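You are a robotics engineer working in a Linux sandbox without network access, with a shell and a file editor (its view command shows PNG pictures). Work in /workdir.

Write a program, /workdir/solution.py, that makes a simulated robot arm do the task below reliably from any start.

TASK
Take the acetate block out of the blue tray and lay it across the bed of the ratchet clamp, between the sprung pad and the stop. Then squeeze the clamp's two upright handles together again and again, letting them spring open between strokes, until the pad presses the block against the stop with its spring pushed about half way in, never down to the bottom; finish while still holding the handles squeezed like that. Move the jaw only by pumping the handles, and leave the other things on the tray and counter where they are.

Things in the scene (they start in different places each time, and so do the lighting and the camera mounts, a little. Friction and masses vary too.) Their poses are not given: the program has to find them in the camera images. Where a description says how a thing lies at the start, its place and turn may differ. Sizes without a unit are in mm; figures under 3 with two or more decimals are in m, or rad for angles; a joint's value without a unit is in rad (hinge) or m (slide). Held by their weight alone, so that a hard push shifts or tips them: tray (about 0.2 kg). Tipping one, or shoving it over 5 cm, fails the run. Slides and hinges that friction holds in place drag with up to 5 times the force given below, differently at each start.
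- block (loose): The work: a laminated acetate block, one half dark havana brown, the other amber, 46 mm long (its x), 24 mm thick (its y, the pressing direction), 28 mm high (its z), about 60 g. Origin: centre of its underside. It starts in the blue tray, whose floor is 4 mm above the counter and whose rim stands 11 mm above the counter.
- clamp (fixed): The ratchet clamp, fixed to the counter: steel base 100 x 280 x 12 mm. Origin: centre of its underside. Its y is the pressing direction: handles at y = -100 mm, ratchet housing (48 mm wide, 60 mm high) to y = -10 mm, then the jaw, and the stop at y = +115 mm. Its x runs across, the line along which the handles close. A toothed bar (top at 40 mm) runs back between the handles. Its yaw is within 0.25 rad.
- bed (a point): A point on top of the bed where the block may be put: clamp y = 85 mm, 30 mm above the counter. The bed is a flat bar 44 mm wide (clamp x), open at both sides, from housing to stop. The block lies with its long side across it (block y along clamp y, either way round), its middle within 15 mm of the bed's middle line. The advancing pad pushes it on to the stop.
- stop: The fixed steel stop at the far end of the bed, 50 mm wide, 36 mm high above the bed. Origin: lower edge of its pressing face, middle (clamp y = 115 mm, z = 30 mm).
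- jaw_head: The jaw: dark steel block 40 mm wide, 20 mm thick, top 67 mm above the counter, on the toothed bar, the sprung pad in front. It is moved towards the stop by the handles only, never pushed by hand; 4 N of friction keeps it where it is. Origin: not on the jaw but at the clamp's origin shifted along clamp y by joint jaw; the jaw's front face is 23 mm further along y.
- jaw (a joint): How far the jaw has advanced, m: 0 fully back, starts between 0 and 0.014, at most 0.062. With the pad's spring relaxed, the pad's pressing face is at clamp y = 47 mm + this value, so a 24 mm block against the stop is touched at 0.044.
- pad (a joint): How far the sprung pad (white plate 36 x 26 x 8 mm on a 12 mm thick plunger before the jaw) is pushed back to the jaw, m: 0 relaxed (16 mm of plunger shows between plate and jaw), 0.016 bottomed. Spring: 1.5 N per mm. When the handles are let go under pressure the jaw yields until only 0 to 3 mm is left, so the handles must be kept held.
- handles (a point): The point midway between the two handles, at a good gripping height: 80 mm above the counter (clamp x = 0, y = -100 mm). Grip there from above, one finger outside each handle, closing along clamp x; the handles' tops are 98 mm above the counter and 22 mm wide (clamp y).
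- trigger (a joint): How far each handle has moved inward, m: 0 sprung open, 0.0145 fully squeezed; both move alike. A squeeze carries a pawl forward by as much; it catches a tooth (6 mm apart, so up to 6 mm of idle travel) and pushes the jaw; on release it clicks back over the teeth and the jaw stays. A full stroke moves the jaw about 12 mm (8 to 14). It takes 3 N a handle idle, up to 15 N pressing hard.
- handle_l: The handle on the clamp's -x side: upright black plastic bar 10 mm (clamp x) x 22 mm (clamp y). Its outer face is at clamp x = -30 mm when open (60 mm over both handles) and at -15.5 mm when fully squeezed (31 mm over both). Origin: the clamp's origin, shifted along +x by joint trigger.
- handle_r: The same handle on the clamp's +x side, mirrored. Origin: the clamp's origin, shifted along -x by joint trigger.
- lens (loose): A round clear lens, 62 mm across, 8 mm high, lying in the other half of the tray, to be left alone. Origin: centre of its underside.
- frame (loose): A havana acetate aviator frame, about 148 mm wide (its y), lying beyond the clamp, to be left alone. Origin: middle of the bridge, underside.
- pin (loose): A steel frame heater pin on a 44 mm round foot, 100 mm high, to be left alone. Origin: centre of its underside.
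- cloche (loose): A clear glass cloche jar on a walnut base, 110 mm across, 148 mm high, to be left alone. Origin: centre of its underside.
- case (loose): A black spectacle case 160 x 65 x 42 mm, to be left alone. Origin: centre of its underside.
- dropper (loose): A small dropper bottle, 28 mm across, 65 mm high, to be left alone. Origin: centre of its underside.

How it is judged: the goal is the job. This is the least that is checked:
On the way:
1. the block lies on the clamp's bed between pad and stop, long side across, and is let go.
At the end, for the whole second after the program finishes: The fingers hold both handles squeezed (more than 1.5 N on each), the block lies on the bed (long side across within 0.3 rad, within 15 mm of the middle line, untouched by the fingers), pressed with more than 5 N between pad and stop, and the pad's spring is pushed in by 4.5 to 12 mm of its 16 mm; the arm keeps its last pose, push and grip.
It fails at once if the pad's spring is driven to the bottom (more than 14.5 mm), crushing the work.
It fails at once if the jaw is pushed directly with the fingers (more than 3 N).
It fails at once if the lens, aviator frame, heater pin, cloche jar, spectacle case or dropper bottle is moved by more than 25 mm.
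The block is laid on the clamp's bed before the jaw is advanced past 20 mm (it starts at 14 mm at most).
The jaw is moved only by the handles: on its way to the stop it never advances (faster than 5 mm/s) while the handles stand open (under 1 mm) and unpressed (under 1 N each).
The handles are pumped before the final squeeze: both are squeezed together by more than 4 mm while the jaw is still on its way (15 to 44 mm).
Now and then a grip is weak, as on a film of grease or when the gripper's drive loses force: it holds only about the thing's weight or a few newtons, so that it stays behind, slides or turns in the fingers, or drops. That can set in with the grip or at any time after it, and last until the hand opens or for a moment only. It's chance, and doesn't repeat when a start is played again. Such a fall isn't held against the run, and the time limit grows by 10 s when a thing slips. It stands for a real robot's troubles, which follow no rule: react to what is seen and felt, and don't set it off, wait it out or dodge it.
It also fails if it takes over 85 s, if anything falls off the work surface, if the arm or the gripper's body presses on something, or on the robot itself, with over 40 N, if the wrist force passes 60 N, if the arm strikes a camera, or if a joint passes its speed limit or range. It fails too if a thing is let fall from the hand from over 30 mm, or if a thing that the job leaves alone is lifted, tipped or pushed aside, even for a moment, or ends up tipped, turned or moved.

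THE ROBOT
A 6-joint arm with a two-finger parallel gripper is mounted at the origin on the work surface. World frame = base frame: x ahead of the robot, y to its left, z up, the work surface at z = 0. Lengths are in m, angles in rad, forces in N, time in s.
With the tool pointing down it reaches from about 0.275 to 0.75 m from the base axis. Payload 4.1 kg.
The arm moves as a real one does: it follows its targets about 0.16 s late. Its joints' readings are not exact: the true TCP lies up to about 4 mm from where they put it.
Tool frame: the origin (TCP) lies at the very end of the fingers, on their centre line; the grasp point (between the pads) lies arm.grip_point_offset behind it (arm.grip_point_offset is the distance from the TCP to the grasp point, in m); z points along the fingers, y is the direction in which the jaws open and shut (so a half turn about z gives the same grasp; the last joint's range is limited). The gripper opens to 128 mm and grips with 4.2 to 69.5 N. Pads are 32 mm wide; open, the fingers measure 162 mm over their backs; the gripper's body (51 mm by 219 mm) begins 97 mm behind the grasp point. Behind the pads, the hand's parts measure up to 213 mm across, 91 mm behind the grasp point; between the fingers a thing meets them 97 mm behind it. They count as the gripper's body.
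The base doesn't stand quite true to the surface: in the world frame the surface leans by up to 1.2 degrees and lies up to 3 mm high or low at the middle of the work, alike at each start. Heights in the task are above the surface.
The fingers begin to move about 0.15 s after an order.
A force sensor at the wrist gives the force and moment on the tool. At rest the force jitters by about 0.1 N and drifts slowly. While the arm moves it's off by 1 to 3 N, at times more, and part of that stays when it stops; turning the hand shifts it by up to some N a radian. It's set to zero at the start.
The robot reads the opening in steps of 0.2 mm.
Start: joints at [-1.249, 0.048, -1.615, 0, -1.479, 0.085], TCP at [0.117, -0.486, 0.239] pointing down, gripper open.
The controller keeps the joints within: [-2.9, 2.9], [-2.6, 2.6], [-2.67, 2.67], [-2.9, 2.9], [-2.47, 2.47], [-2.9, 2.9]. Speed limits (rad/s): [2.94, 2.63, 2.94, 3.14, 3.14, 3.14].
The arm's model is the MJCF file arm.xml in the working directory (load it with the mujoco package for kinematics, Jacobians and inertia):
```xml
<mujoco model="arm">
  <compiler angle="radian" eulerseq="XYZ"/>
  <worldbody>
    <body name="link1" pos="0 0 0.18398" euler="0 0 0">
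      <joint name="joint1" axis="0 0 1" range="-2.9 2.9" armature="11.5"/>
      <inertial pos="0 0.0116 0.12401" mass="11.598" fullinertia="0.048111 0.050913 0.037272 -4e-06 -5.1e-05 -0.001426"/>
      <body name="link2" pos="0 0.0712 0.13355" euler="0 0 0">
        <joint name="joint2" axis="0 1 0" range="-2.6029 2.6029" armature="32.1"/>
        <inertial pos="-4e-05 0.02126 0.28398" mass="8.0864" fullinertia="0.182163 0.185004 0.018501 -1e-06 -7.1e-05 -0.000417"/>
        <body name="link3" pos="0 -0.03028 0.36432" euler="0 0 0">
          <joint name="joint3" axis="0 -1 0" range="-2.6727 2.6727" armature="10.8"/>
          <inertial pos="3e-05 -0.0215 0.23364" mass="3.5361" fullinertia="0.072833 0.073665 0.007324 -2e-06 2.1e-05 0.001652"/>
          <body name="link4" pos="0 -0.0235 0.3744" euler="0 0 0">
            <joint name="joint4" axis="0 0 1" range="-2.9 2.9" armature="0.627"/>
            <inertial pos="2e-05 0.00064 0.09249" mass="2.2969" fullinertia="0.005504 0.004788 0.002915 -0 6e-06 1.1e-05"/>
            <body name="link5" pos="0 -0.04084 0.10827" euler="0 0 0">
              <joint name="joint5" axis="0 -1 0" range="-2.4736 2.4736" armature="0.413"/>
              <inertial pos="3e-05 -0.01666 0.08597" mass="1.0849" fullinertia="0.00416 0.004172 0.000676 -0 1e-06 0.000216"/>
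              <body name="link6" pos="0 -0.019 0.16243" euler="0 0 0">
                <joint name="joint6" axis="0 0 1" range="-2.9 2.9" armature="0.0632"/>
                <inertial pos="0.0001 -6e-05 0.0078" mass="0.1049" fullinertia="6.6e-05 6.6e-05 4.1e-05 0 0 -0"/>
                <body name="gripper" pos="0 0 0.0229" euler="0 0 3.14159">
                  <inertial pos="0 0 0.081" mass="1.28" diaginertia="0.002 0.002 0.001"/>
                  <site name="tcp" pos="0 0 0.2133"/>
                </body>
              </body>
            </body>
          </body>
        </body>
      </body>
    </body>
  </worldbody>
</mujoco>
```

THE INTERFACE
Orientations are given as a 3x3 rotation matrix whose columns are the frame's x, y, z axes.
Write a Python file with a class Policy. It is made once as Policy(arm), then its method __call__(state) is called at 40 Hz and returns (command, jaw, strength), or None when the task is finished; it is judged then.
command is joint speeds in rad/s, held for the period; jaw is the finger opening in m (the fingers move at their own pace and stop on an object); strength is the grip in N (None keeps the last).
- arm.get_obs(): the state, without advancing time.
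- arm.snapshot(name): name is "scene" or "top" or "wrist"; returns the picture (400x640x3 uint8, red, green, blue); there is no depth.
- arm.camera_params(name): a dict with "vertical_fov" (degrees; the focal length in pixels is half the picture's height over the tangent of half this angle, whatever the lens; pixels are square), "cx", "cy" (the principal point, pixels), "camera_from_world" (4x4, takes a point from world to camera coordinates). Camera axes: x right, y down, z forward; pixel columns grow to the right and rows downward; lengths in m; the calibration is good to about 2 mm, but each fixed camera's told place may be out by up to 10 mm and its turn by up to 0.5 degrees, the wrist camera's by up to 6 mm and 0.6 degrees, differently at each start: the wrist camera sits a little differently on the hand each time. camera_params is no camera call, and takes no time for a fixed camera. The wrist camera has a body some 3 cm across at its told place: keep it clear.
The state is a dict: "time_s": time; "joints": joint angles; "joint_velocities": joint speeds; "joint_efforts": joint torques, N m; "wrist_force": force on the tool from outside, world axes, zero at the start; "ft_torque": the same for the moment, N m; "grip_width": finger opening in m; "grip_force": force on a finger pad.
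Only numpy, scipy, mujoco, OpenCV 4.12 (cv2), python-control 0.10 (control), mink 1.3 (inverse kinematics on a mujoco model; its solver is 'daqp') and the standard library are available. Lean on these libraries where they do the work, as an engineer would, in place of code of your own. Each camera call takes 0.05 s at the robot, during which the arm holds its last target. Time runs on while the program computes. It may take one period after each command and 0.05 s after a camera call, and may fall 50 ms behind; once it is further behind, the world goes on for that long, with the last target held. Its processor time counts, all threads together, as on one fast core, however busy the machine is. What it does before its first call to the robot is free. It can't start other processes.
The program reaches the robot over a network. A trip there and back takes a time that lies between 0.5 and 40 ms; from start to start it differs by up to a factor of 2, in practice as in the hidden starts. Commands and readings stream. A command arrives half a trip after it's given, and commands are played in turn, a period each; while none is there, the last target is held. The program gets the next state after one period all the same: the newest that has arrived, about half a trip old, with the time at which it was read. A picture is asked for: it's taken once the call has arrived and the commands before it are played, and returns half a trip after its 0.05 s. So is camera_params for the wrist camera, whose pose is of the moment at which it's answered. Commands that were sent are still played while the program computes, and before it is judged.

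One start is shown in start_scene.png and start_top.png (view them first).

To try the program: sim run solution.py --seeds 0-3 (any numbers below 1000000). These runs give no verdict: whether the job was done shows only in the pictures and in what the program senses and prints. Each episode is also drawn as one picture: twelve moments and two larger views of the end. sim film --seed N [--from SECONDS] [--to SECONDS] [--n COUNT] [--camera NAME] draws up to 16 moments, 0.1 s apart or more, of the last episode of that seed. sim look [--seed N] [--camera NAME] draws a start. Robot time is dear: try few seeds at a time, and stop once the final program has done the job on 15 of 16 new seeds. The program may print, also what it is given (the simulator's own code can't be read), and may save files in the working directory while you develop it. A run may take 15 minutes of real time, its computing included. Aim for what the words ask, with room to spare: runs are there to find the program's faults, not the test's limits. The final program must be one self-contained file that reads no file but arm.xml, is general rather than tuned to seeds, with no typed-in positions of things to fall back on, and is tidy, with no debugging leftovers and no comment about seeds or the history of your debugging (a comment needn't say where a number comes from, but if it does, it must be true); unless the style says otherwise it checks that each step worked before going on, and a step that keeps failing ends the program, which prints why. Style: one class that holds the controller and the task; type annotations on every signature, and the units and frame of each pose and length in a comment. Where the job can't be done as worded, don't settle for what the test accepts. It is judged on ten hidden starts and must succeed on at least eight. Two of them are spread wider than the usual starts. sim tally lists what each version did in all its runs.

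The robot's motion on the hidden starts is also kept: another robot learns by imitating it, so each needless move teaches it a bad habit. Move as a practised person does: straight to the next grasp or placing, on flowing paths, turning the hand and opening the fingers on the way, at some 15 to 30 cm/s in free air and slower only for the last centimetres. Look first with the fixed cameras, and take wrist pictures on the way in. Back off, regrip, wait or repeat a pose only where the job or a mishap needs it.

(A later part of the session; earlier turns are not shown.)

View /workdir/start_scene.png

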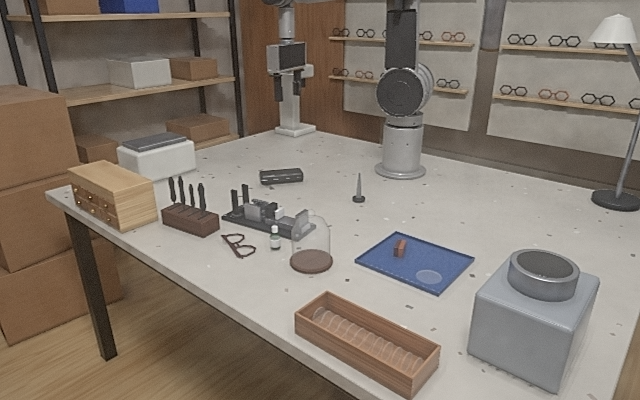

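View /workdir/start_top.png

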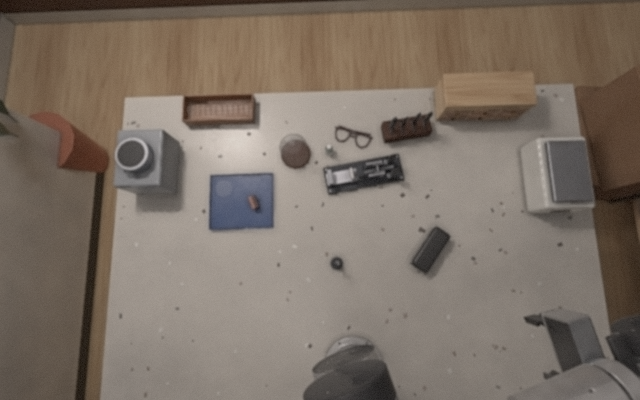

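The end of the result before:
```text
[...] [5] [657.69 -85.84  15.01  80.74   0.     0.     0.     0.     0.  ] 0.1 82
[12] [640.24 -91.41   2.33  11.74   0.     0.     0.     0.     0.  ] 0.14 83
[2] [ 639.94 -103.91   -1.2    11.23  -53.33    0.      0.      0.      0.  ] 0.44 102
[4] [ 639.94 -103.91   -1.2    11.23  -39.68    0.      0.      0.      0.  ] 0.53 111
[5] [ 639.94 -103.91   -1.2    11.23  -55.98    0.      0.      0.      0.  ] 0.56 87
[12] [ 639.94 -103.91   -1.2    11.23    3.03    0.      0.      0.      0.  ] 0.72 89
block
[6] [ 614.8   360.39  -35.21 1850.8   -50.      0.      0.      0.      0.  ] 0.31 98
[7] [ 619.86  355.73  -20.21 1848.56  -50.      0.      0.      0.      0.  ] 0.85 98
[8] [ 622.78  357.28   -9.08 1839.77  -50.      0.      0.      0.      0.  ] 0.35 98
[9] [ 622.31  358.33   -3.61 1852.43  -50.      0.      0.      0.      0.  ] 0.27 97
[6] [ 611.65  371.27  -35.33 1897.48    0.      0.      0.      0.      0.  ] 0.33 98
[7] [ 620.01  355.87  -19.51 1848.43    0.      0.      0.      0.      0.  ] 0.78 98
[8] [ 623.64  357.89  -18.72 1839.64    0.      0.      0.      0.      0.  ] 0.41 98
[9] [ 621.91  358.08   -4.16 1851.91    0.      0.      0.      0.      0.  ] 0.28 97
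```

```bash
cd /workdir; cat > dev/a4.py <<'E'
exec(open('dev/a3.py').read().split("H=(.05")[0])
def ov(i,x,half,box,k=3,dt=-.05):
    C=fk(Q(W[i]['o1']['time_s']+dt))@HEc; T=pose(np.array(x)); S=sil(np.array(half),np.array([0,0,half[2]]),(np.linalg.inv(T)@C)[:3,3],.004)[:,0]
    return draw(i,proj(C,S@T[:3,:3].T+T[:3,3]),k,box)
x=[640.3,-103.5,-1,15];H=(.05,.14,.006)
cv2.imwrite('m1.png',np.hstack([ov(i,x,H,(260,0,180,330)) for i in (3,10,11)]))
E
python dev/a4.py >/dev/null
```

View /workdir/m1.png

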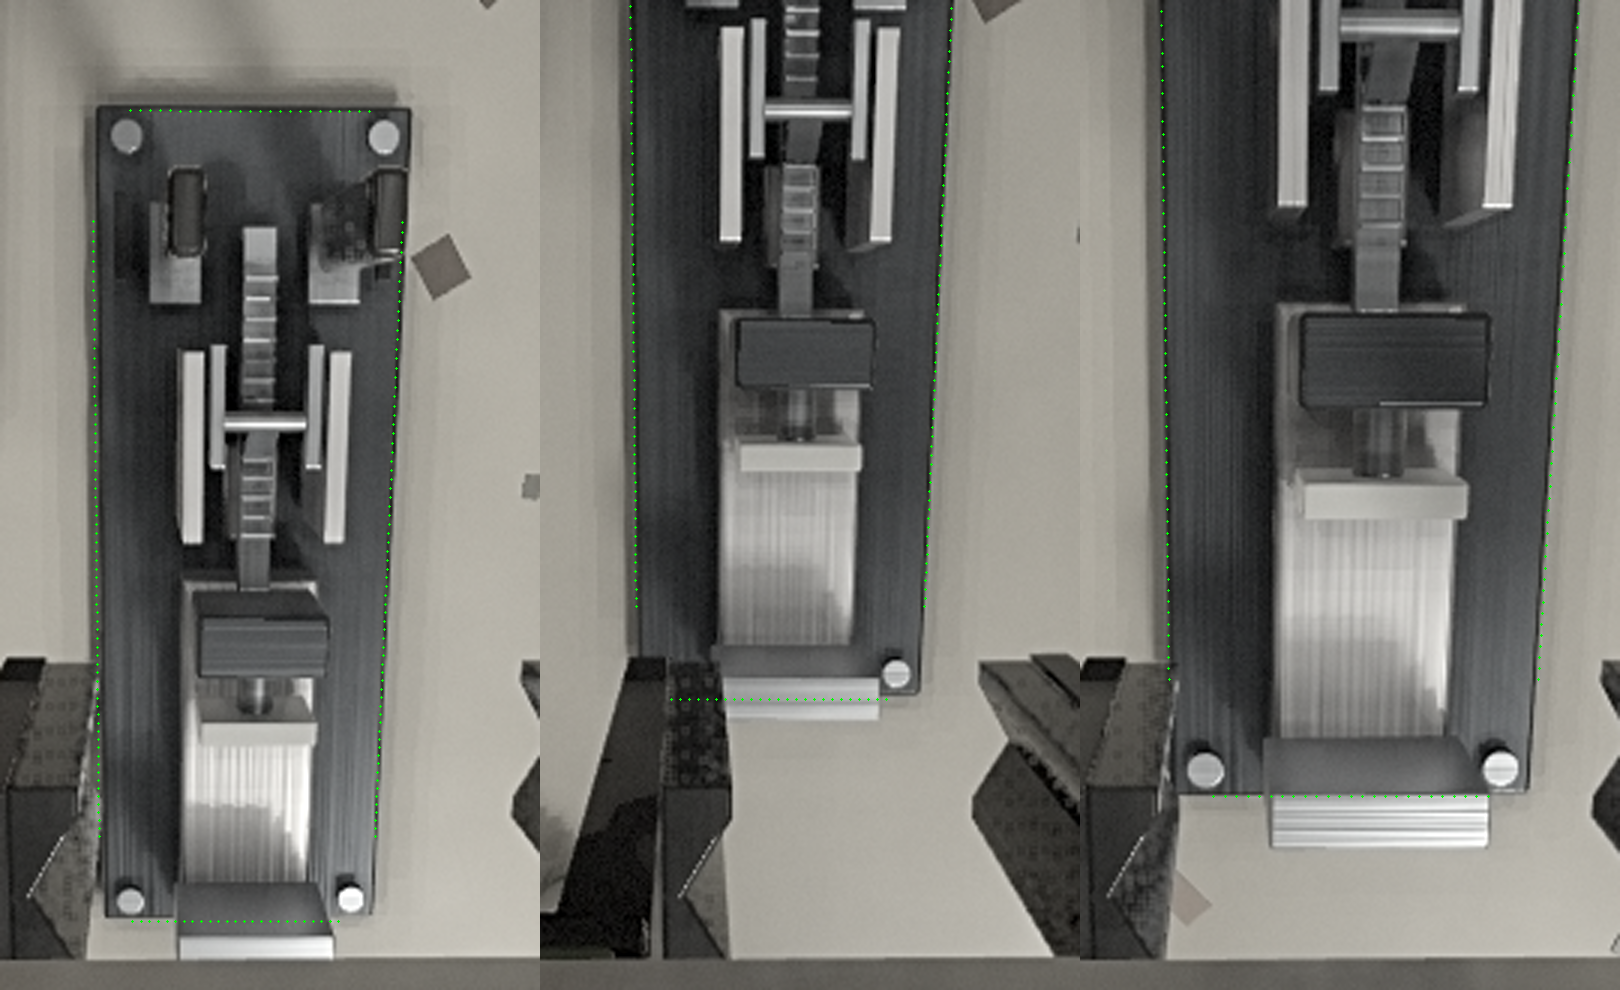

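```bash
cd /workdir; cat >> dev/a4.py <<'E'
cv2.imwrite('m1.png',np.hstack([ov(i,x,H,(260,0,180,330)) for i,x in ((3,[642.36,-102.31,13.68,13.16]),(10,[643.47,-115.85,14.11,13.47]))]+[cv2.resize(ov(9,[622.31,358.33,-3.61,1852.43],(.023,.012,.014),(310,170,90,110),6),None,fx=1.5,fy=1.5)]))
np.set_printoptions(precision=0)
print(W[3]['img'][150,283:300].mean(1),W[3]['img'][150,383:400].mean(1)); print(W[9]['img'][235,310:325].T,W[9]['img'][235,378:393].T)
E
python dev/a4.py|tail -8
```

View /workdir/m1.png

```text
[-2.96 -3.41  0.73  8.85 10.22  4.78 14.77 10.57  5.86  0.  ] 0.11221065470691732 0.9243421052631579
[-2.94 -3.42  0.72  8.77 10.12  4.8  14.77 10.57  5.86  0.  ] 0.11711358176771358 0.9243421052631579
[159. 157. 157. 159. 152. 140.  97.  87.  88.  99.  50.  55.  62.  62.  67.  62.  59.] [ 74.  72.  67.  70.  68.  69.  74.  72.  34. 149. 154. 149. 146. 157. 155. 161. 159.]
[[ 85  88  82  78  81  80  88  93 114 135 115 118 118 124 117]
 [106 109 103  99 100  96  98  93 101 110  83  81  79  84  77]
 [148 150 144 140 140 133 129 115 111 110  74  67  63  68  60]] [[ 71  73  73  76  73  62  58  72  93  90  88  84  85  89  88]
 [ 39  40  41  45  45  39  43  67  98 103 105 103 105 110 109]
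 [ 28  30  31  36  39  38  49  83 124 135 141 142 145 151 151]]
```

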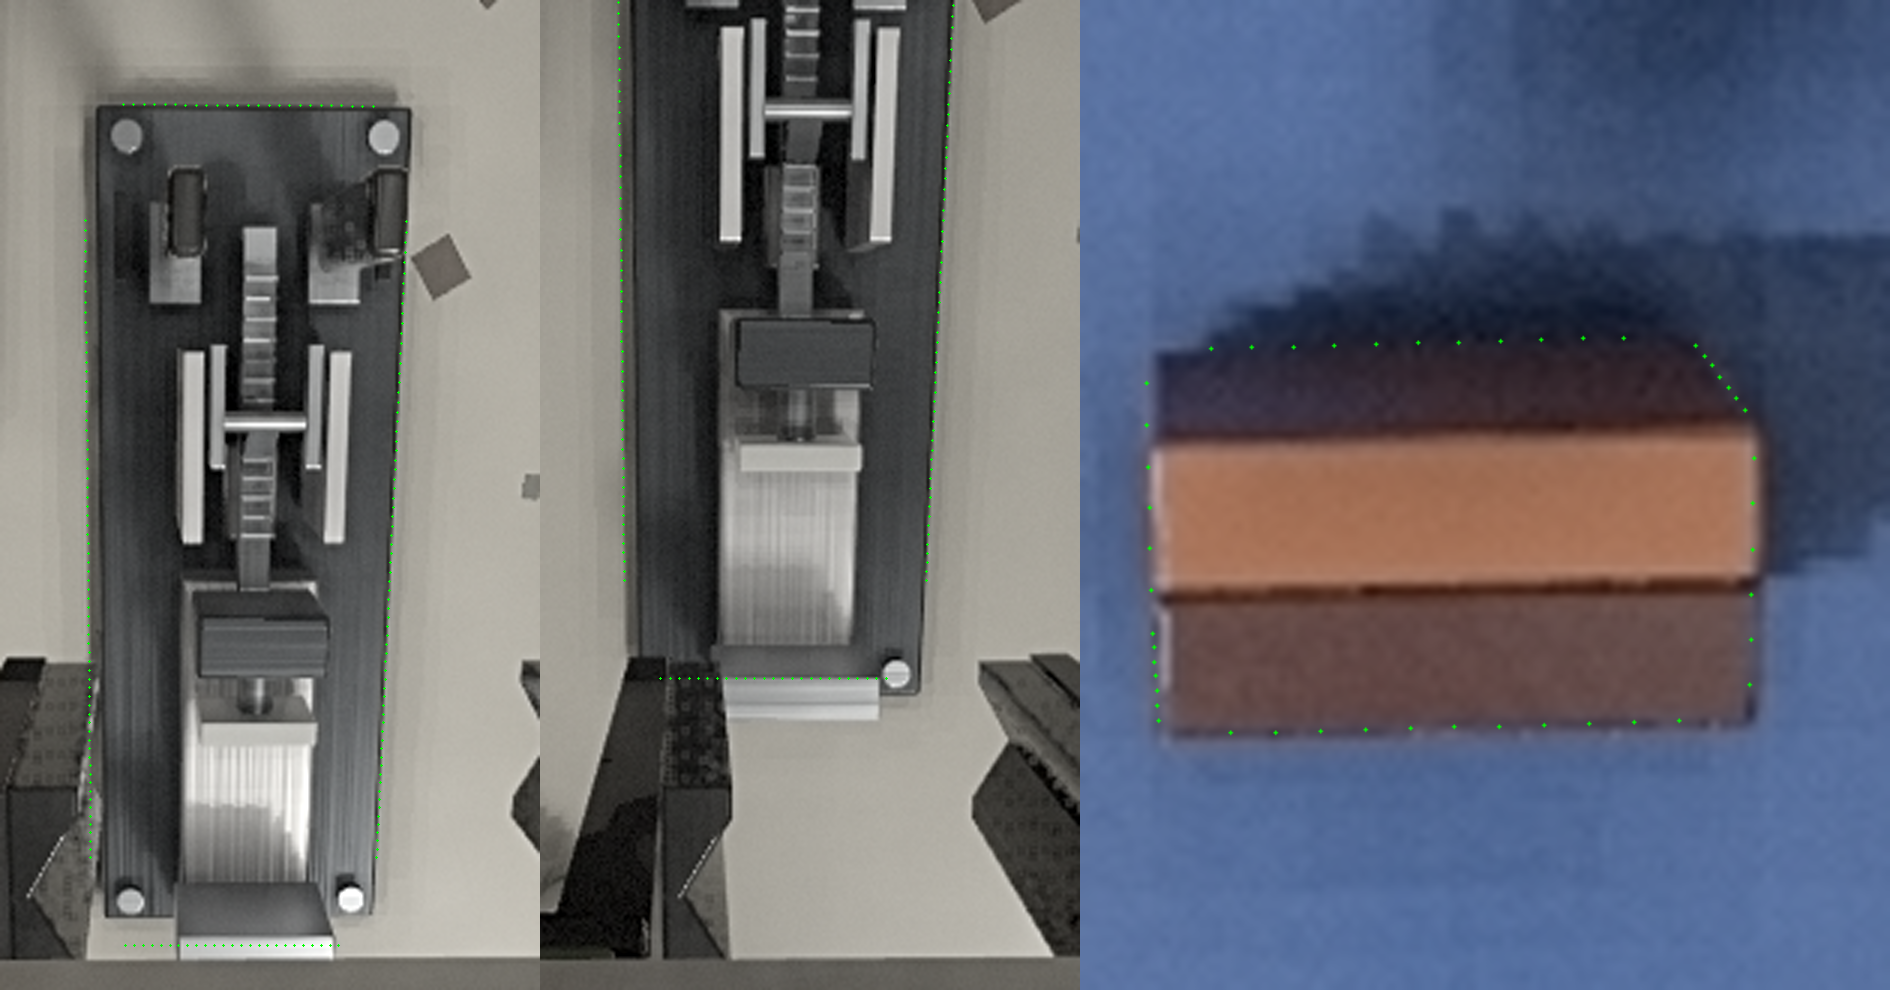

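```bash
cd /workdir; cat > dev/a5.py <<'E'
exec(open('dev/a3.py').read().split("H=(.05")[0])
def rect(x0,x1,y0,y1,z,sg,step=5):
    V=np.array([[x0,y0,z],[x1,y0,z],[x1,y1,z],[x0,y1,z]])*1e-3; n=[max(2,int(round(k/step))) for k in step_n]
def poly(V,ns,sg):
    V=np.array(V,float)*1e-3; S=np.concatenate([seg(V[i],V[(i+1)%len(V)],n) for i,n in enumerate(ns) if n]); return S,np.full(len(S),sg)
def R(x0,x1,y0,y1,z,ns,sg): return poly([[x0,y0,z],[x1,y0,z],[x1,y1,z],[x0,y1,z]],ns,sg)
names='sx sy sz sr h0 h1 hy0 hy1 hz st0 st1 sw stz jy0 jy1 jw py0 py1 pz pw'.split()
g0=np.array([40,130,14,5,18,24,-70,-10,60,115,127,25,66,14,34,20,50,58,57,18.])
def model(g):
    sx,sy,sz,sr,h0,h1,hy0,hy1,hz,st0,st1,sw,stz,jy0,jy1,jw,py0,py1,pz,pw=g
    F=[R(-50,50,-140,140,12,(15,30,0,30),-1)]
    a=np.arange(10)*np.pi/5
    for i in(1,-1):
        for j in(1,-1): F.append(poly(np.c_[i*sx+sr*1.04*np.cos(a),j*sy+sr*1.04*np.sin(a),a*0+sz],[2]*10,1))
    F+=[R(h0,h1,hy0,hy1,hz,(3,12,3,12),1),R(-h1,-h0,hy0,hy1,hz,(3,12,3,12),1),R(-sw,sw,st0,st1,stz,(10,4,10,4),1),R(-jw,jw,jy0,jy1,67,(8,4,8,4),-1),R(-pw,pw,py0,py1,pz,(8,0,8,0),1)]
    return np.concatenate([a for a,_ in F]),np.concatenate([b for _,b in F])
lg=lambda p:50*np.log(cv2.GaussianBlur(p['img'].astype(np.float32).mean(2),(0,0),.6)+15)
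idx=[2,3,4,5,10,11,12,13]; C={i:fk(Q(W[i]['o1']['time_s']-.05))@HEc for i in idx}
x=np.r_[640.3,-103.5,-1,15,0,0,0,g0,np.zeros(3*len(idx))]
def X(x,S,k):
    return S@(Rot.from_rotvec([x[4]*1e-3,x[5]*1e-3,0]).as_matrix()@pose(x)[:3,:3]).T+x[:3]*1e-3+x[27+3*k:30+3*k]*1e-3
for reach in(4,3,2,2,1.5):
    S,G=model(x[7:27]); M=[match(lg(W[i]),proj(C[i],X(x,S,k),x[6]*1e-3),reach,G) for k,i in enumerate(idx)]
    def res(x):
        S=model(x[7:27])[0][:,0]
        return np.concatenate([((proj(C[i],X(x,S,k),x[6]*1e-3)-t)*n).sum(1)*((b>5)&(t[:,1]<312)&(t[:,1]>2)) for k,(i,(t,n,b)) in enumerate(zip(idx,M))]+[(x[7:27]-g0)*.2,x[27:]*.4])
    r=least_squares(res,x,loss='cauchy',f_scale=reach/4); x=r.x
print(x[:7],dict(zip(names,x[7:27].round(1).tolist())));print(x[27:].reshape(-1,3))
S,G=model(x[7:27])
cv2.imwrite('m1.png',np.hstack([draw(i,proj(C[i],X(x,S[:,0],idx.index(i)),x[6]*1e-3),3,(260,0,180,330)) for i in (3,11,13)]))
E
python dev/a5.py | tail -9
```

View /workdir/m1.png

```text
[ 640.14 -104.15   -0.59   16.63  -15.72  -14.46    5.46] {'sx': 40.0, 'sy': 130.0, 'sz': 18.4, 'sr': 4.9, 'h0': 18.0, 'h1': 24.0, 'hy0': -65.5, 'hy1': -9.9, 'hz': 62.9, 'st0': 115.7, 'st1': 128.5, 'sw': 24.3, 'stz': 68.4, 'jy0': 10.6, 'jy1': 28.5, 'jw': 19.9, 'py0': 46.4, 'py1': 54.3, 'pz': 62.2, 'pw': 18.0}
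[[ 0.31  1.59 -1.2 ]
 [-0.83 -0.5  -0.13]
 [-0.68  0.15 -0.06]
 [ 2.05 -0.12  1.83]
 [ 0.23 -0.41  0.49]
 [ 0.7   0.62  0.2 ]
 [ 0.02 -2.35  0.14]
 [-1.56  0.2  -0.74]]
```

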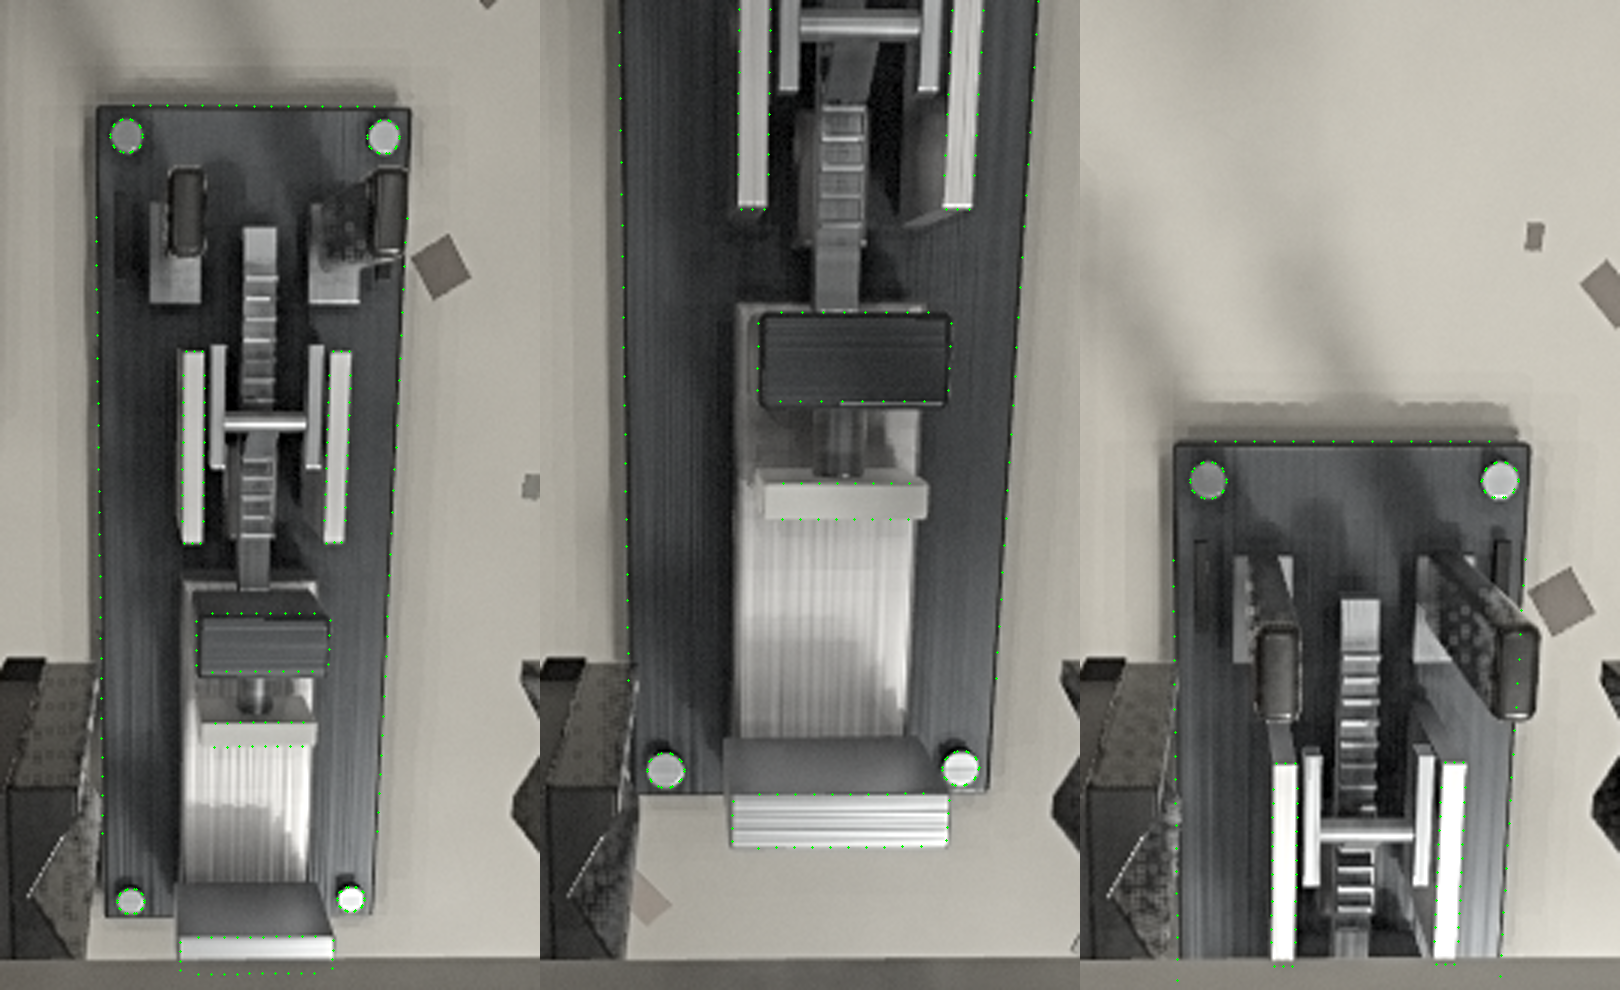

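```bash
cd /workdir; cat > solution.py <<'E'
"""Lay the acetate block in the ratchet clamp and pump the handles until the pad presses it.

Lengths are in m, angles in rad, forces in N, times in s and picture coordinates in pixels.
A *hand pose* is (x, y, z, yaw, pitch): the TCP in the world frame, the world heading of the
line along which the fingers close, and the lean about that line (0 = pointing down).
A *frame* is a 4x4 matrix that takes a thing's own coordinates to world coordinates.
"""
import itertools
from collections.abc import Callable, Generator, Sequence
from typing import Any

import cv2
import mink
import mujoco
import numpy as np
from scipy.interpolate import CubicHermiteSpline
from scipy.optimize import least_squares
from scipy.spatial.transform import Rotation

Array = np.ndarray
Steps = Generator[None, None, Any]  # a piece of the task; it yields once per control period
Camera = tuple[Array, float, Array]  # camera_from_world, focal length, principal point
View = tuple[Array, Camera, Array]  # picture, its camera, mask of what the hand leaves visible
Edges = Array  # (n, 2, 3): a point on an edge, and a point just off it on its brighter side

PERIOD = 0.025
EXPOSURE_AGE = 0.048  # a picture is this much older than the state that follows it

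# Block, in its own frame (origin: centre of its underside).
BLOCK_SIZE = np.array([0.046, 0.024, 0.028])
GRASP_HEIGHT = 0.012  # fingertips above the block's underside: clear of tray rim and lens
TRAY_FLOOR = 0.004  # above the counter

# Clamp, in its own frame (origin: centre of its underside).
BED = np.array([0.0, 0.087, 0.030])
HANDLES = np.array([0.0, -0.100, 0.080])

# Heights of the TCP above the counter at which it may travel sideways.
CLEAR_LOW = 0.095
CLEAR_TALL = 0.180

# Plan of the counter, world frame: corner (x, y), cell size, cells along x and y.
PLAN_CORNER = np.array([0.15, -0.55])
PLAN_CELL = 0.003
PLAN_SHAPE = (240, 390)

TRAVEL_SPEED = 0.29
VERTICAL_SPEED = 0.22
TURN_SPEED = 1.3  # rad/s
MIN_RADIUS = 0.34  # paths bow out to stay this far from the base axis


class Policy:
    """The controller and the task."""

    def __init__(self, arm: Any) -> None:
        cv2.setNumThreads(1)
        self._model = mujoco.MjModel.from_xml_path("arm.xml")
        self._measured = mink.Configuration(self._model)
        self._commanded = mink.Configuration(self._model)
        self._tcp_task = mink.FrameTask("tcp", "site", position_cost=1.0, orientation_cost=1.0)
        self._limits = [
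            mink.ConfigurationLimit(self._model, min_distance_from_limits=0.05),
            mink.VelocityLimit(self._model, {f"joint{i}": 2.2 for i in range(1, 7)}),
        ]
        self._arm = arm
        self._state = arm.get_obs()
        self._commanded.update(self._state["joints"])
        hand = self._hand()
        self._pose = np.r_[hand[:3, 3], np.arctan2(hand[1, 1], hand[0, 1]) % -(2 * np.pi), 0.0]
        self._queue = np.zeros((0, 5))  # change of the hand pose in each coming period
        self._opening = 0.128
        self._strength = 15.0
        self._wrist = self._camera("wrist")
        self._camera_from_hand = self._wrist[0] @ hand
        self._clamp = np.eye(4)
        self._tall = np.zeros(PLAN_SHAPE)  # distance to the nearest thing that may be tall
        self._task = self._run()

    def __call__(self, state: dict[str, Any]) -> tuple[Array, float, float] | None:
        self._state = state
        try:
            next(self._task)
        except StopIteration:
            return None
        except RuntimeError as reason:
            print(f"Giving up: {reason}")
            return None
        if len(self._queue):
            self._pose = self._pose + self._queue[0]
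            self._queue = self._queue[1:]
        self._tcp_task.set_target(mink.SE3.from_matrix(self._hand_frame(self._pose)))
        speeds = mink.solve_ik(self._commanded, [self._tcp_task], PERIOD, "daqp",
                               damping=1e-6, limits=self._limits)
        self._commanded.integrate_inplace(speeds, PERIOD)
        return speeds, self._opening, self._strength

    # ------------------------------------------------------------------ the task

    def _run(self) -> Steps:
        block = self._survey()
        yield from self._pick(block)
        yield from self._place()
        yield from self._reach_handles()
        yield from self._pump()

    def _note(self, *a: Any) -> None:
        pass

    def _pick(self, block: Array) -> Steps:
        fingers = self._wrist_view()
        self._hop(self._grasp_pose(block))
        yield from self._calibrate(fingers)
        yield from self._until(lambda: self._in_clear_view(block) or self._remaining() < 0.12)
        views = [self._wrist_view()]
        self._opening = 0.070
        block, support = yield from self._fit_block(block, views, 0.030)
        self._note("block1", block, support)
        self._steer(self._grasp_pose(block), 0.5)
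        yield from self._until(lambda: self._remaining() < 0.095)
        views.append(self._wrist_view())
        block, support = yield from self._fit_block(block, views, 0.0)
        self._note("block2", block, support)
        self._steer(self._grasp_pose(block), 0.3)
        yield from self._until(lambda: self._remaining() < 0.004)
        self._opening = 0.030
        yield from self._until(lambda: self._state["grip_force"] > 8, 1.5)
        self._note("gripped", self._state["grip_width"])

    def _place(self) -> Steps:
        self._hop(self._clamp_pose(BED + [0, 0, GRASP_HEIGHT + 0.018]))
        yield from self._until(lambda: self._remaining(2) < 0.06)
        view = self._wrist_view(holding=True)
        self._clamp, support = yield from self._fit_clamp([view], 0.030)
        self._note("clamp1", self._clamp, support)
        self._steer(self._clamp_pose(BED + [0, 0, GRASP_HEIGHT + 0.018]), 0.4)
        yield from self._until(lambda: len(self._queue) < 10)
        self._add(np.outer(self._profile(0.022, 0.03, 0.3), [0, 0, -0.022, 0, 0]))
        yield from self._until(lambda: self._remaining() < 0.022)
        rest = self._state["wrist_force"][2]
        yield from self._until(lambda: self._state["wrist_force"][2] - rest > 4 or self._remaining() < 0.001)
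        self._note("contact", self._hand()[:3, 3], self._clamp_pose(BED + [0, 0, GRASP_HEIGHT]))
        self._queue = np.zeros((0, 5))
        self._steer(np.r_[self._pose[:2], self._hand()[2, 3], self._pose[3:]], 0.1)
        self._opening = 0.078
        yield from self._until(lambda: self._state["grip_width"] > 0.060, 1.5)

    def _reach_handles(self) -> Steps:
        views = [self._wrist_view()]
        grip = HANDLES - [0, 0, self._arm.grip_point_offset]
        self._steer(self._goal() + [0, 0, 0.03, 0, 0], 0.5)
        self._line(self._clamp_pose(grip), 0.22, 0.1)
        self._clamp, support = yield from self._fit_clamp(views, 0.0)
        self._note("clamp2", self._clamp, support)
        self._steer(self._clamp_pose(grip), 0.4)
        yield from self._until(lambda: self._remaining() < 0.05)
        self._clamp, support = yield from self._fit_clamp([self._wrist_view()], 0.0)
        self._note("clamp3", self._clamp, support)
        self._steer(self._clamp_pose(grip), 0.3)
        yield from self._until(lambda: self._remaining() < 0.002)

    def _pump(self) -> Steps:
        yield

    # ------------------------------------------------------------------ poses

    def _hand(self, joints: Array | None = None) -> Array:
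        """Frame of the tool for the given joint angles, by default the measured ones."""
        self._measured.update(self._state["joints"] if joints is None else joints)
        return self._measured.get_transform_frame_to_world("tcp", "site").as_matrix()

    @staticmethod
    def _frame(position: Sequence[float], turn: Sequence[float]) -> Array:
        """Frame from a position and a rotation vector."""
        frame = np.eye(4)
        frame[:3, :3] = Rotation.from_rotvec(turn).as_matrix()
        frame[:3, 3] = position
        return frame

    @staticmethod
    def _hand_frame(pose: Array) -> Array:
        """Frame of the tool at a hand pose."""
        frame = np.eye(4)
        frame[:3, :3] = Rotation.from_euler(
            "ZY", [pose[3] - np.pi / 2, np.pi + pose[4]]).as_matrix()
        frame[:3, 3] = pose[:3]
        return frame

    @staticmethod
    def _apply(frame: Array, points: Array) -> Array:
        return points @ frame[:3, :3].T + frame[:3, 3]

    @staticmethod
    def _heading(frame: Array) -> float:
        """World heading of a frame's x axis."""
        return float(np.arctan2(frame[1, 0], frame[0, 0]))

    def _clamp_pose(self, point: Array) -> Array:
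        """Hand pose at a point of the clamp frame, closing across it, camera to the handles."""
        return np.r_[self._apply(self._clamp, point), self._heading(self._clamp) - np.pi, 0.0]

    def _grasp_pose(self, block: Array) -> Array:
        """Hand pose that takes the block by its ends with the least turning of the wrist."""
        position = block[:3, 3] + [0, 0, GRASP_HEIGHT]
        yaws = self._heading(block) + np.pi * np.arange(-3, 2)
        last_joint = np.arctan2(position[1], position[0]) - yaws - np.pi / 2
        yaws = yaws[np.abs(last_joint) < 2.65]
        return np.r_[position, yaws[np.argmin(np.abs(yaws - self._goal()[3]))], 0.0]

    # ------------------------------------------------------------------ motion

    def _goal(self) -> Array:
        """Hand pose at the end of the queued motion."""
        return self._pose + self._queue.sum(axis=0)

    def _remaining(self, axes: int = 3) -> float:
        """Distance from the measured TCP to the goal (axes=2: in plan only)."""
        return float(np.linalg.norm((self._goal()[:3] - self._hand()[:3, 3])[:axes]))

    @staticmethod
    def _profile(distance: float, speed: float, ramp: float = 0.5) -> Array:
        """Share of a smooth move that is done in each period."""
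        cruise = abs(distance) / speed
        if cruise < ramp:
            cruise = ramp = max(np.sqrt(cruise * ramp), 0.1)
        shares = np.convolve(np.ones(round(cruise / PERIOD)), np.hanning(round(ramp / PERIOD) + 2)[1:-1])
        return shares / shares.sum()

    def _add(self, changes: Array, delay: int = 0) -> None:
        """Lay a move (change of hand pose per period) over the queued motion."""
        end = delay + len(changes)
        self._queue = np.pad(self._queue, ((0, max(end - len(self._queue), 0)), (0, 0)))
        self._queue[delay:end] += changes

    def _steer(self, goal: Array, duration: float) -> None:
        """Bend the queued motion so that it ends at a new hand pose."""
        change = goal - self._goal()
        duration = max(duration, np.linalg.norm(change[:3]) / 0.08, abs(change[3]) / 0.7)
        shares = np.hanning(round(duration / PERIOD) + 2)[1:-1]
        self._add(np.outer(shares / shares.sum(), change))

    def _line(self, goal: Array, speed: float, delay: float = 0.0) -> None:
        """Queue a straight move to a hand pose."""
        change = goal - self._goal()
        length = max(np.linalg.norm(change[:3]), np.abs(change[3:]).max() * speed / TURN_SPEED)
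        self._add(np.outer(self._profile(length, speed), change), round(delay / PERIOD))

    def _hop(self, goal: Array) -> None:
        """Queue one rounded move up, over whatever is in the way, and down to a hand pose."""
        start = self._goal()
        change = (goal - start) * [1, 1, 0, 1, 1]
        length = max(np.linalg.norm(change[:2]), abs(change[3]) * TRAVEL_SPEED / TURN_SPEED)
        done = np.r_[0.0, np.cumsum(self._profile(length, TRAVEL_SPEED, 0.6))]
        path = start + np.outer(done, change)
        radius = np.linalg.norm(path[:, :2], axis=1)
        nearest = np.argmin(radius)
        if radius[nearest] < MIN_RADIUS and 0.15 < done[nearest] < 0.85:
            bow = np.sin(np.pi * done) / np.sin(np.pi * done[nearest])
            path[:, :2] += np.outer(bow, path[nearest, :2] * (MIN_RADIUS / radius[nearest] - 1))

        # Lowest safe height along the path; steep funnels lead down to its two ends.
        cells = np.clip(((path[:, :2] - PLAN_CORNER) / PLAN_CELL).astype(int), 0,
                        np.subtract(PLAN_SHAPE, 1))
        floor = np.where(self._tall[tuple(cells.T)] < 0.08, CLEAR_TALL, CLEAR_LOW)
        for end in (start, goal):
            away = np.linalg.norm(path[:, :2] - end[:2], axis=1)
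            floor = np.minimum(floor, end[2] + np.minimum(12 * away, 0.025 + 3 * away))
        top = max(floor.max() + 0.02, start[2])

        rise = (top - start[2]) * self._profile(top - start[2], VERTICAL_SPEED)
        fall = (top - goal[2]) * self._profile(top - goal[2], VERTICAL_SPEED, 0.7)
        tick = np.arange(len(path))
        lead = max(0, np.max(np.searchsorted(start[2] + np.cumsum(rise), floor - 1e-3) - tick))
        lag = max(0, np.max(np.searchsorted(goal[2] + np.cumsum(fall[::-1]), floor - 1e-3) - tick[::-1]))
        self._add(np.outer(rise, [0, 0, 1, 0, 0]))
        self._add(np.diff(path, axis=0), lead)
        self._add(np.outer(fall, [0, 0, -1, 0, 0]), max(lead + len(path) + lag - len(fall), 0))

    def _until(self, condition: Callable[[], bool], timeout: float = 8.0) -> Steps:
        """Let the queued motion run until the condition holds; return whether it did."""
        deadline = self._state["time_s"] + timeout
        while not condition():
            if self._state["time_s"] > deadline:
                return False
            yield
        return True

    # ------------------------------------------------------------------ cameras

    def _camera(self, name: str) -> Camera:
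        told = self._arm.camera_params(name)
        focal = 200 / np.tan(np.radians(told["vertical_fov"]) / 2)
        return np.asarray(told["camera_from_world"]), focal, np.array([told["cx"], told["cy"]])

    def _project(self, camera: Camera, points: Array) -> Array:
        """Pixels of world points."""
        seen = self._apply(camera[0], points)
        return seen[..., :2] / seen[..., 2:] * camera[1] + camera[2]

    def _wrist_camera(self, hand: Array) -> Camera:
        """The wrist camera when the tool is at the given frame."""
        return self._camera_from_hand @ np.linalg.inv(hand), *self._wrist[1:]

    def _wrist_view(self, holding: bool = False) -> View:
        """Take a wrist picture on the move and work out where the camera was."""
        before = self._arm.get_obs()
        picture = self._arm.snapshot("wrist")
        self._state = after = self._arm.get_obs()
        joints = CubicHermiteSpline(*([before[key], after[key]] for key in (
            "time_s", "joints", "joint_velocities")))(after["time_s"] - EXPOSURE_AGE)
        low, high = np.sort([before["grip_width"], after["grip_width"]]) / 2
        boxes = [((-0.017, 0.017), (side * (low - 0.001), side * (high + 0.022)), (-0.11, 0.001))
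                 for side in (-1, 1)]  # the fingers, the hand's body and the block: tool frame
        boxes.append(((-0.05, 0.021), (-0.11, 0.11), (-0.13, -0.108)))
        if holding:
            boxes.append(((-0.015, 0.015), (-0.025, 0.025), (-0.02, 0.015)))
        visible = np.ones(picture.shape[:2], np.uint8)
        for box in boxes:
            corners = self._project(self._wrist_camera(np.eye(4)), np.array(list(itertools.product(*box))))
            cv2.fillConvexPoly(visible, cv2.convexHull(corners.astype(np.int32)), 0)
        return picture, self._wrist_camera(self._hand(joints)), visible

    def _in_clear_view(self, thing: Array) -> bool:
        """Whether a thing is near, and shows between the open fingers in the wrist picture."""
        column, row = self._project(self._wrist_camera(self._hand()), thing[:3, 3])
        return self._remaining(2) < 0.09 and 280 < column < 440 and 50 < row < 260

    @staticmethod
    def _brightness(picture: Array) -> Array:
        """Logarithm of the grey level, so that an edge counts alike in light and shade."""
        return np.log(cv2.cvtColor(picture, cv2.COLOR_RGB2GRAY).astype(np.float32) + 15)

    @staticmethod
    def _redness(picture: Array) -> Array:
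        """Negative on the tray, near zero on counter and steel, positive on acetate."""
        red, blue = picture[..., 0].astype(np.float32), picture[..., 2].astype(np.float32)
        return 2 * (red - blue) / (red + blue + 10)

    # ------------------------------------------------------------------ the first look

    def _plan(self, picture: Array, camera: Camera, height: float) -> Array:
        """A picture redrawn as a plan of the counter, true for things at the given height."""
        cells = np.moveaxis(np.indices(PLAN_SHAPE), 0, -1)
        points = np.dstack([PLAN_CORNER + PLAN_CELL * cells, np.full(PLAN_SHAPE, height)])
        pixels = self._project(camera, points).astype(np.float32)
        return cv2.remap(picture, pixels, None, cv2.INTER_LINEAR, borderMode=cv2.BORDER_REPLICATE)

    @staticmethod
    def _largest_blob(mask: Array, name: str) -> Array:
        count, labels, stats, _ = cv2.connectedComponentsWithStats(mask.astype(np.uint8))
        if count < 2:
            raise RuntimeError(f"the {name} is not to be seen")
        return labels == 1 + np.argmax(stats[1:, cv2.CC_STAT_AREA])

    def _blob_frame(self, blob: Array, weights: Array, height: float) -> Array:
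        """Frame at a plan blob's middle, with x along its length."""
        cells = np.argwhere(blob)
        middle = PLAN_CORNER + PLAN_CELL * np.average(cells, axis=0, weights=weights[blob])
        length = np.linalg.eigh(np.cov(cells.T, aweights=weights[blob]))[1][:, 1]
        return self._frame([*middle, height], [0, 0, np.arctan2(length[1], length[0])])

    def _survey(self) -> Array:
        """Find the clamp, the tall things and the block from above; return the block's frame."""
        camera = self._camera("top")
        plan = self._plan(self._arm.snapshot("top"), camera, 0.018)
        redness, brightness = self._redness(plan), self._brightness(plan)
        outline = cv2.findNonZero(self._largest_blob(redness < -0.2, "tray").astype(np.uint8))
        tray = cv2.fillConvexPoly(np.zeros(PLAN_SHAPE, np.uint8), cv2.convexHull(outline), 1)
        block = self._largest_blob((redness > 0.06) & (cv2.erode(tray, None) > 0), "block")

        # The clamp's base is the 100 x 280 mm outline that is darker inside than outside.
        def outside(points: Array) -> Array:
            return (np.abs(points[..., :2]) - [0.05, 0.14]).max(axis=-1)

        offsets = PLAN_CELL * (np.moveaxis(np.indices((111, 111)), 0, -1) - 55)
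        best = 0.2
        for yaw in np.arange(-0.48, 0.49, 0.06):
            gap = outside(offsets @ self._frame([0, 0, 0], [0, 0, yaw])[:2, :2])
            inner, outer = (gap < 0) & (gap > -0.015), (gap > 0) & (gap < 0.015)
            kernel = (outer / outer.sum() - inner / inner.sum()).astype(np.float32)
            _, contrast, _, cell = cv2.minMaxLoc(cv2.filter2D(brightness, -1, kernel))
            if contrast > best:
                best = contrast
                self._clamp = self._frame([*(PLAN_CORNER + PLAN_CELL * np.array(cell[::-1])), 0], [0, 0, yaw])
        if best == 0.2:
            raise RuntimeError("the clamp is not to be seen")

        # Any other dark patch may be the foot of something tall.
        points = PLAN_CORNER + PLAN_CELL * np.moveaxis(np.indices(PLAN_SHAPE), 0, -1)
        clamp = outside((points - self._clamp[:2, 3]) @ self._clamp[:2, :2]) < 0.012
        counter = cv2.morphologyEx(cv2.blur(brightness, (5, 5)), cv2.MORPH_CLOSE, np.ones((51, 51)))
        dark = (brightness < counter - 0.17) & ~clamp & (cv2.dilate(tray, None, iterations=3) == 0)
        dark = cv2.morphologyEx(dark.astype(np.uint8), cv2.MORPH_OPEN, np.ones((7, 7)))
        self._tall = PLAN_CELL * cv2.distanceTransform(1 - dark, cv2.DIST_L2, 3)
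        return self._blob_frame(block, redness, TRAY_FLOOR)

    # ------------------------------------------------------------------ fitting models to edges

    @staticmethod
    def _edge(start: Sequence[float], end: Sequence[float], bright: Sequence[float], step: float) -> Edges:
        """Points along a straight edge whose brighter side lies in the given direction."""
        count = max(round(np.linalg.norm(np.subtract(end, start)) / step), 2)
        points = np.linspace(start, end, 2 * count + 1)[1::2]
        along = np.subtract(end, start)
        return np.stack([points, points + 1e-4 * along / np.linalg.norm(along), points + 1e-4 * np.asarray(bright)], axis=1)

    def _rectangle(self, xs: Sequence[float], ys: Sequence[float], z: float, step: float) -> Edges:
        """Edges of a level rectangle that is brighter than its surroundings."""
        return np.concatenate(
            [self._edge([x, ys[0], z], [x, ys[1], z], [np.sign(np.mean(xs) - x), 0, 0], step) for x in xs]
            + [self._edge([xs[0], y, z], [xs[1], y, z], [0, np.sign(np.mean(ys) - y), 0], step) for y in ys])

    def _clamp_edges(self) -> Edges:
        """Base, housing plates, stop and corner screws, in the clamp frame."""
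        edges = [self._edge([x, -0.14, 0.011], [x, 0.14, 0.011], [np.sign(x), 0, 0], 0.012) for x in (-0.05, 0.05)]
        edges.append(self._edge([-0.05, -0.14, 0.011], [0.05, -0.14, 0.011], [0, -1, 0], 0.008))
        edges.append(self._rectangle((-0.025, 0.025), (0.115, 0.128), 0.066, 0.005))
        for side in (-1, 1):
            edges.append(self._rectangle((side * 0.018, side * 0.024), (-0.066, -0.010), 0.060, 0.004))
            for y in (-0.13, 0.13):
                angles = np.linspace(0, 2 * np.pi, 9)
                rim = 0.0052 * np.c_[np.cos(angles), np.sin(angles), 0 * angles]
                middle = np.array([side * 0.04, y, 0.016])
                edges += [self._edge(middle + a, middle + b, -(a + b) / 0.01, 1.0) for a, b in itertools.pairwise(rim)]
        return np.concatenate(edges)

    def _box_edges(self, size: Array, eye: Array) -> Edges:
        """Outline of a box standing on its frame's origin, as seen from a point in that frame."""
        middle = np.array([0, 0, size[2] / 2])
        edges = []
        for axis, *signs in itertools.product(range(3), (-1, 1), (-1, 1)):
            others = [(axis + 1) % 3, (axis + 2) % 3]
            facing = signs * (eye - middle)[others] > size[others] / 2
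            if facing[0] != facing[1]:
                offset, half = np.zeros(3), np.eye(3)[axis] * size / 2
                offset[others] = signs * size[others] / 2
                edges.append(self._edge(middle + offset - half, middle + offset + half, -offset / np.linalg.norm(offset), 0.002))
        return np.concatenate(edges)

    def _pad_edges(self, side: int, opening: float) -> Edges:
        """Outline of one grooved finger pad against the counter, in the tool frame."""
        outline = 1e-3 * np.array([[14.8, 8, 0], [14.8, 0, 0], [10.6, 0, 0], [0, 5.9, 0],
                                   [-10.6, 0, 0], [-14.8, 0, 0], [-14.8, 0, -25]])
        outline[:, 1] = side * (outline[:, 1] + opening / 2)
        return np.concatenate([self._edge(a, b, [1, 0, 0] if i == 0 else [0, -side, 0], 0.0015)
                               for i, (a, b) in enumerate(itertools.pairwise(outline))])

    def _draw(self, camera: Camera, frame: Array, edges: Edges) -> tuple[Array, Array]:
        """Pixels of a model's edge points, and unit normals towards their brighter side."""
        pixels, along, bright = np.moveaxis(self._project(camera, self._apply(frame, edges)), 1, 0)
        normals = (along - pixels)[:, ::-1] * [1, -1]
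        normals *= np.sign(np.sum(normals * (bright - pixels), axis=1, keepdims=True))
        return pixels, normals / (np.linalg.norm(normals, axis=1, keepdims=True) + 1e-12)

    @staticmethod
    def _sample(image: Array, pixels: Array) -> Array:
        return cv2.remap(image, pixels.astype(np.float32), None, cv2.INTER_LINEAR)

    def _match(self, view: View, frame: Array, edges: Edges, reach: float) -> tuple[Array, Array, Array, Array]:
        """Look for each edge across itself: its offset, whether found, whether visible, normal."""
        image, camera, visible = view
        pixels, normals = self._draw(camera, frame, edges)
        offsets = np.arange(-reach - 1, reach + 1.1, 0.5)
        probes = pixels[:, None] + offsets[:, None] * normals[:, None]
        levels = self._sample(image, probes)
        slopes = levels[:, 2:] - levels[:, :-2]
        peak = slopes[:, 1:-1].argmax(axis=1) + 1
        left, middle, right = (slopes[np.arange(len(peak)), peak + k] for k in (-1, 0, 1))
        shift = np.clip(0.5 * (left - right) / np.minimum(left - 2 * middle + right, -1e-6), -1, 1)
        shown = self._sample(visible, probes).all(axis=1)
        found = shown & (middle > 0.04) & (middle >= np.maximum(left, right))
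        return pixels + (offsets[peak + 1] + shift / 2)[:, None] * normals, normals, found, shown

    def _search(self, view: View, frame: Array, edges: Edges, span: float, turns: Sequence[float]) -> Array:
        """Slide and turn a model in its own plane to where its edges are strongest."""
        image, camera, visible = view
        smooth = cv2.GaussianBlur(image, (0, 0), 1.3)
        inside = cv2.erode(visible, np.ones((5, 5)))
        slope = np.dstack([cv2.Sobel(smooth, -1, *order, scale=1 / 8) * inside for order in ((1, 0), (0, 1))])
        grid = np.arange(-span, span + 1e-6, 0.002)
        shifts = np.array([(x, y, 0.0) for x in grid for y in grid])
        middle = self._apply(frame, edges[:, 0].mean(axis=0))
        slides = self._project(camera, middle + shifts @ frame[:3, :3].T) - self._project(camera, middle)
        best, result = -np.inf, frame
        for turn in turns:
            pixels, normals = self._draw(camera, frame @ self._frame([0, 0, 0], [0, 0, turn]), edges)
            strength = np.einsum("spk,pk->sp", self._sample(slope, slides[:, None] + pixels), normals)
            scores = np.clip(strength, -0.03, 0.12).sum(axis=1)
            if scores.max() > best:
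                best, result = scores.max(), frame @ self._frame(shifts[scores.argmax()], [0, 0, turn])
        return result

    def _fit(self, sights: Sequence[tuple[View, Edges]], frame: Array, prior: Array, spread: Sequence[float],
             reaches: Sequence[float]) -> Steps:
        """Move a model's frame until its edges lie on those in the pictures.

        spread is how far (x, y, z, then turns about them) it is likely to be from the prior
        frame. Returns the frame and the share of the visible edge points that agree with it.
        """
        offset = np.linalg.inv(prior) @ frame
        units = np.r_[offset[:3, 3], Rotation.from_matrix(offset[:3, :3]).as_rotvec()] / spread

        def placed(values: Array) -> Array:
            return prior @ self._frame(*np.split(values * spread, 2))

        def misses(values: Array) -> Array:
            at = placed(values)
            return np.concatenate([
                np.sum((self._project(view[1], self._apply(at, edges[found, 0])) - pixels[found]) * normals[found], axis=1)
                for (view, edges), (pixels, normals, found, _) in zip(sights, matches)])

        for reach in reaches:
            matches = [self._match(view, placed(units), edges, reach) for view, edges in sights]
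            units = least_squares(lambda v: np.r_[0.7 * np.arctan(misses(v) * 3 / reach), v], units, max_nfev=5).x
            yield
        shown = sum(match[3].sum() for match in matches)
        return placed(units), np.sum(np.abs(misses(units)) < 1.0) / max(shown, 20)

    def _filtered(self, view: View, channel: Callable[[Array], Array]) -> View:
        return cv2.GaussianBlur(channel(view[0]), (0, 0), 0.7), view[1], view[2]

    def _calibrate(self, view: View) -> Steps:
        """Correct the wrist camera's place on the hand from where it sees the open fingers."""
        for _ in range(3):
            image = self._filtered(view, self._brightness)[0]
            view = image, (np.eye(4), *self._wrist[1:]), np.ones(image.shape, np.uint8)
            pads = np.concatenate([self._pad_edges(side, self._state["grip_width"]) for side in (-1, 1)])
            edges = self._apply(self._camera_from_hand, pads)
            shift = self._search(view, np.eye(4), edges, 0.012, [0.0])
            shift, support = yield from self._fit([(view, edges)], shift, np.eye(4), [0.004] * 3 + [0.006] * 3, (8, 5, 3, 2))
            self._note("calib", shift, support)
            if support > 0.8:
                self._camera_from_hand = shift @ self._camera_from_hand
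                return
            yield from self._until(lambda: False, 0.4)
            view = self._wrist_view()
        raise RuntimeError("the wrist camera cannot make out the fingers")

    def _fit_block(self, block: Array, views: Sequence[View], span: float) -> Steps:
        views = [self._filtered(view, self._redness) for view in views]

        def outline(view: View) -> Edges:
            return self._box_edges(BLOCK_SIZE, np.linalg.inv(view[1][0] @ block)[:3, 3])

        prior = block
        if span:
            block = self._search(views[-1], block, outline(views[-1]), span, (-0.15, 0.0, 0.15))
            yield
        return (yield from self._fit([(view, outline(view)) for view in views], block, prior,
                                     [0.02, 0.02, 0.003, 0.003, 0.003, 0.3], (4, 2)))

    def _fit_clamp(self, views: Sequence[View], span: float) -> Steps:
        views = [self._filtered(view, self._brightness) for view in views]
        edges, clamp = self._clamp_edges(), self._clamp
        if span:
            clamp = self._search(views[-1], clamp, edges, span, (-0.04, -0.02, 0.0, 0.02, 0.04))
            yield
        return (yield from self._fit([(view, edges) for view in views], clamp, self._clamp,
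                                     [0.02, 0.02, 0.006, 0.008, 0.008, 0.05], (4, 2.5, 1.5)))
E
cat > dev/logger.py <<'E'

import pickle, time
np.set_printoptions(precision=4,suppress=True,linewidth=170)
_P=Policy
class Policy(_P):
    def __init__(s,arm):
        s.log=[]; s.views=[]; s.notes=[]; s.cpu=[]; super().__init__(arm)
    def _note(s,tag,*a):
        s.notes.append((s._state['time_s'],tag,a))
        f=lambda x:np.r_[x[:3,3],Rotation.from_matrix(x[:3,:3]).as_rotvec()].round(4)*1e3 if getattr(x,'shape',0)==(4,4) else (round(float(x),4) if isinstance(x,float) else x)
        print(f"{s._state['time_s']:.2f}",tag,*map(f,a))
    def _wrist_view(s,*a,**k):
        v=super()._wrist_view(*a,**k); s.views.append((s._state['time_s'],v,s._hand(),s._state['grip_width'])); return v
    def __call__(s,st):
        t=time.process_time()
        try: r=super().__call__(st)
        except Exception:
            import traceback; traceback.print_exc(); r=None
        s.log.append(dict(st,pose=s._pose,tcp=s._hand(st['joints'])[:3,3],jaw=s._opening,F=s._strength,cpu=time.process_time()-t))
        if r is None:
            import os; n=len(os.listdir('data')); name=f'data/r{n}_{os.getpid()}.pkl'
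            pickle.dump((s.log,s.views,s.notes),open(name,'wb')); print(name)
        return r
E
cat > dev/exp1.py <<'E'
    def _pump(s):
        s._strength=45.
        yield from s._until(lambda:False,.3)
        for k in range(4):
            for w in np.arange(.064,.028,-.001):
                s._opening=w; yield
            yield from s._until(lambda:False,.6)
            s._opening=.064
            yield from s._until(lambda:False,.7)
E
cat solution.py dev/logger.py dev/exp1.py > dev/run.py; sim run dev/run.py --seeds 0-0
```

```text
seed 0: ran (20.57 s)
  peaks (forces smoothed over 0.04 s; joint_speed as a share of its limit): {'wrist_N': 23.4, 'joint_speed': 0.31}
  printed:
    0.23 calib [ 1.6  4.3 -0.9 -4.1 -4.1 -5.9] 1.0
    3.92 block1 [ 623.9  360.8    2.2    0.8    0.9 1889.1] 0.7857
    4.06 block2 [ 623.9  360.8    2.2    0.8    0.9 1889.1] 0.4643
    4.93 gripped 0.046
    7.03 clamp1 [ 639.9 -104.8   -1.2  -12.8   -6.     1.4] 0.8242
    8.05 contact [ 0.6396 -0.0172  0.0457] [ 0.6396 -0.0173  0.0397 -3.1402  0.    ]
    8.47 clamp2 [ 639.9 -104.8   -1.2  -12.8   -6.     1.4] 0.2609
    9.66 clamp3 [ 639.9 -104.8   -1.2  -12.8   -6.     1.4] 0.4113
    data/r3_4672.pkl
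seed 0 drawn, picture: /workdir/pics/film_3_0.png
1 run
```

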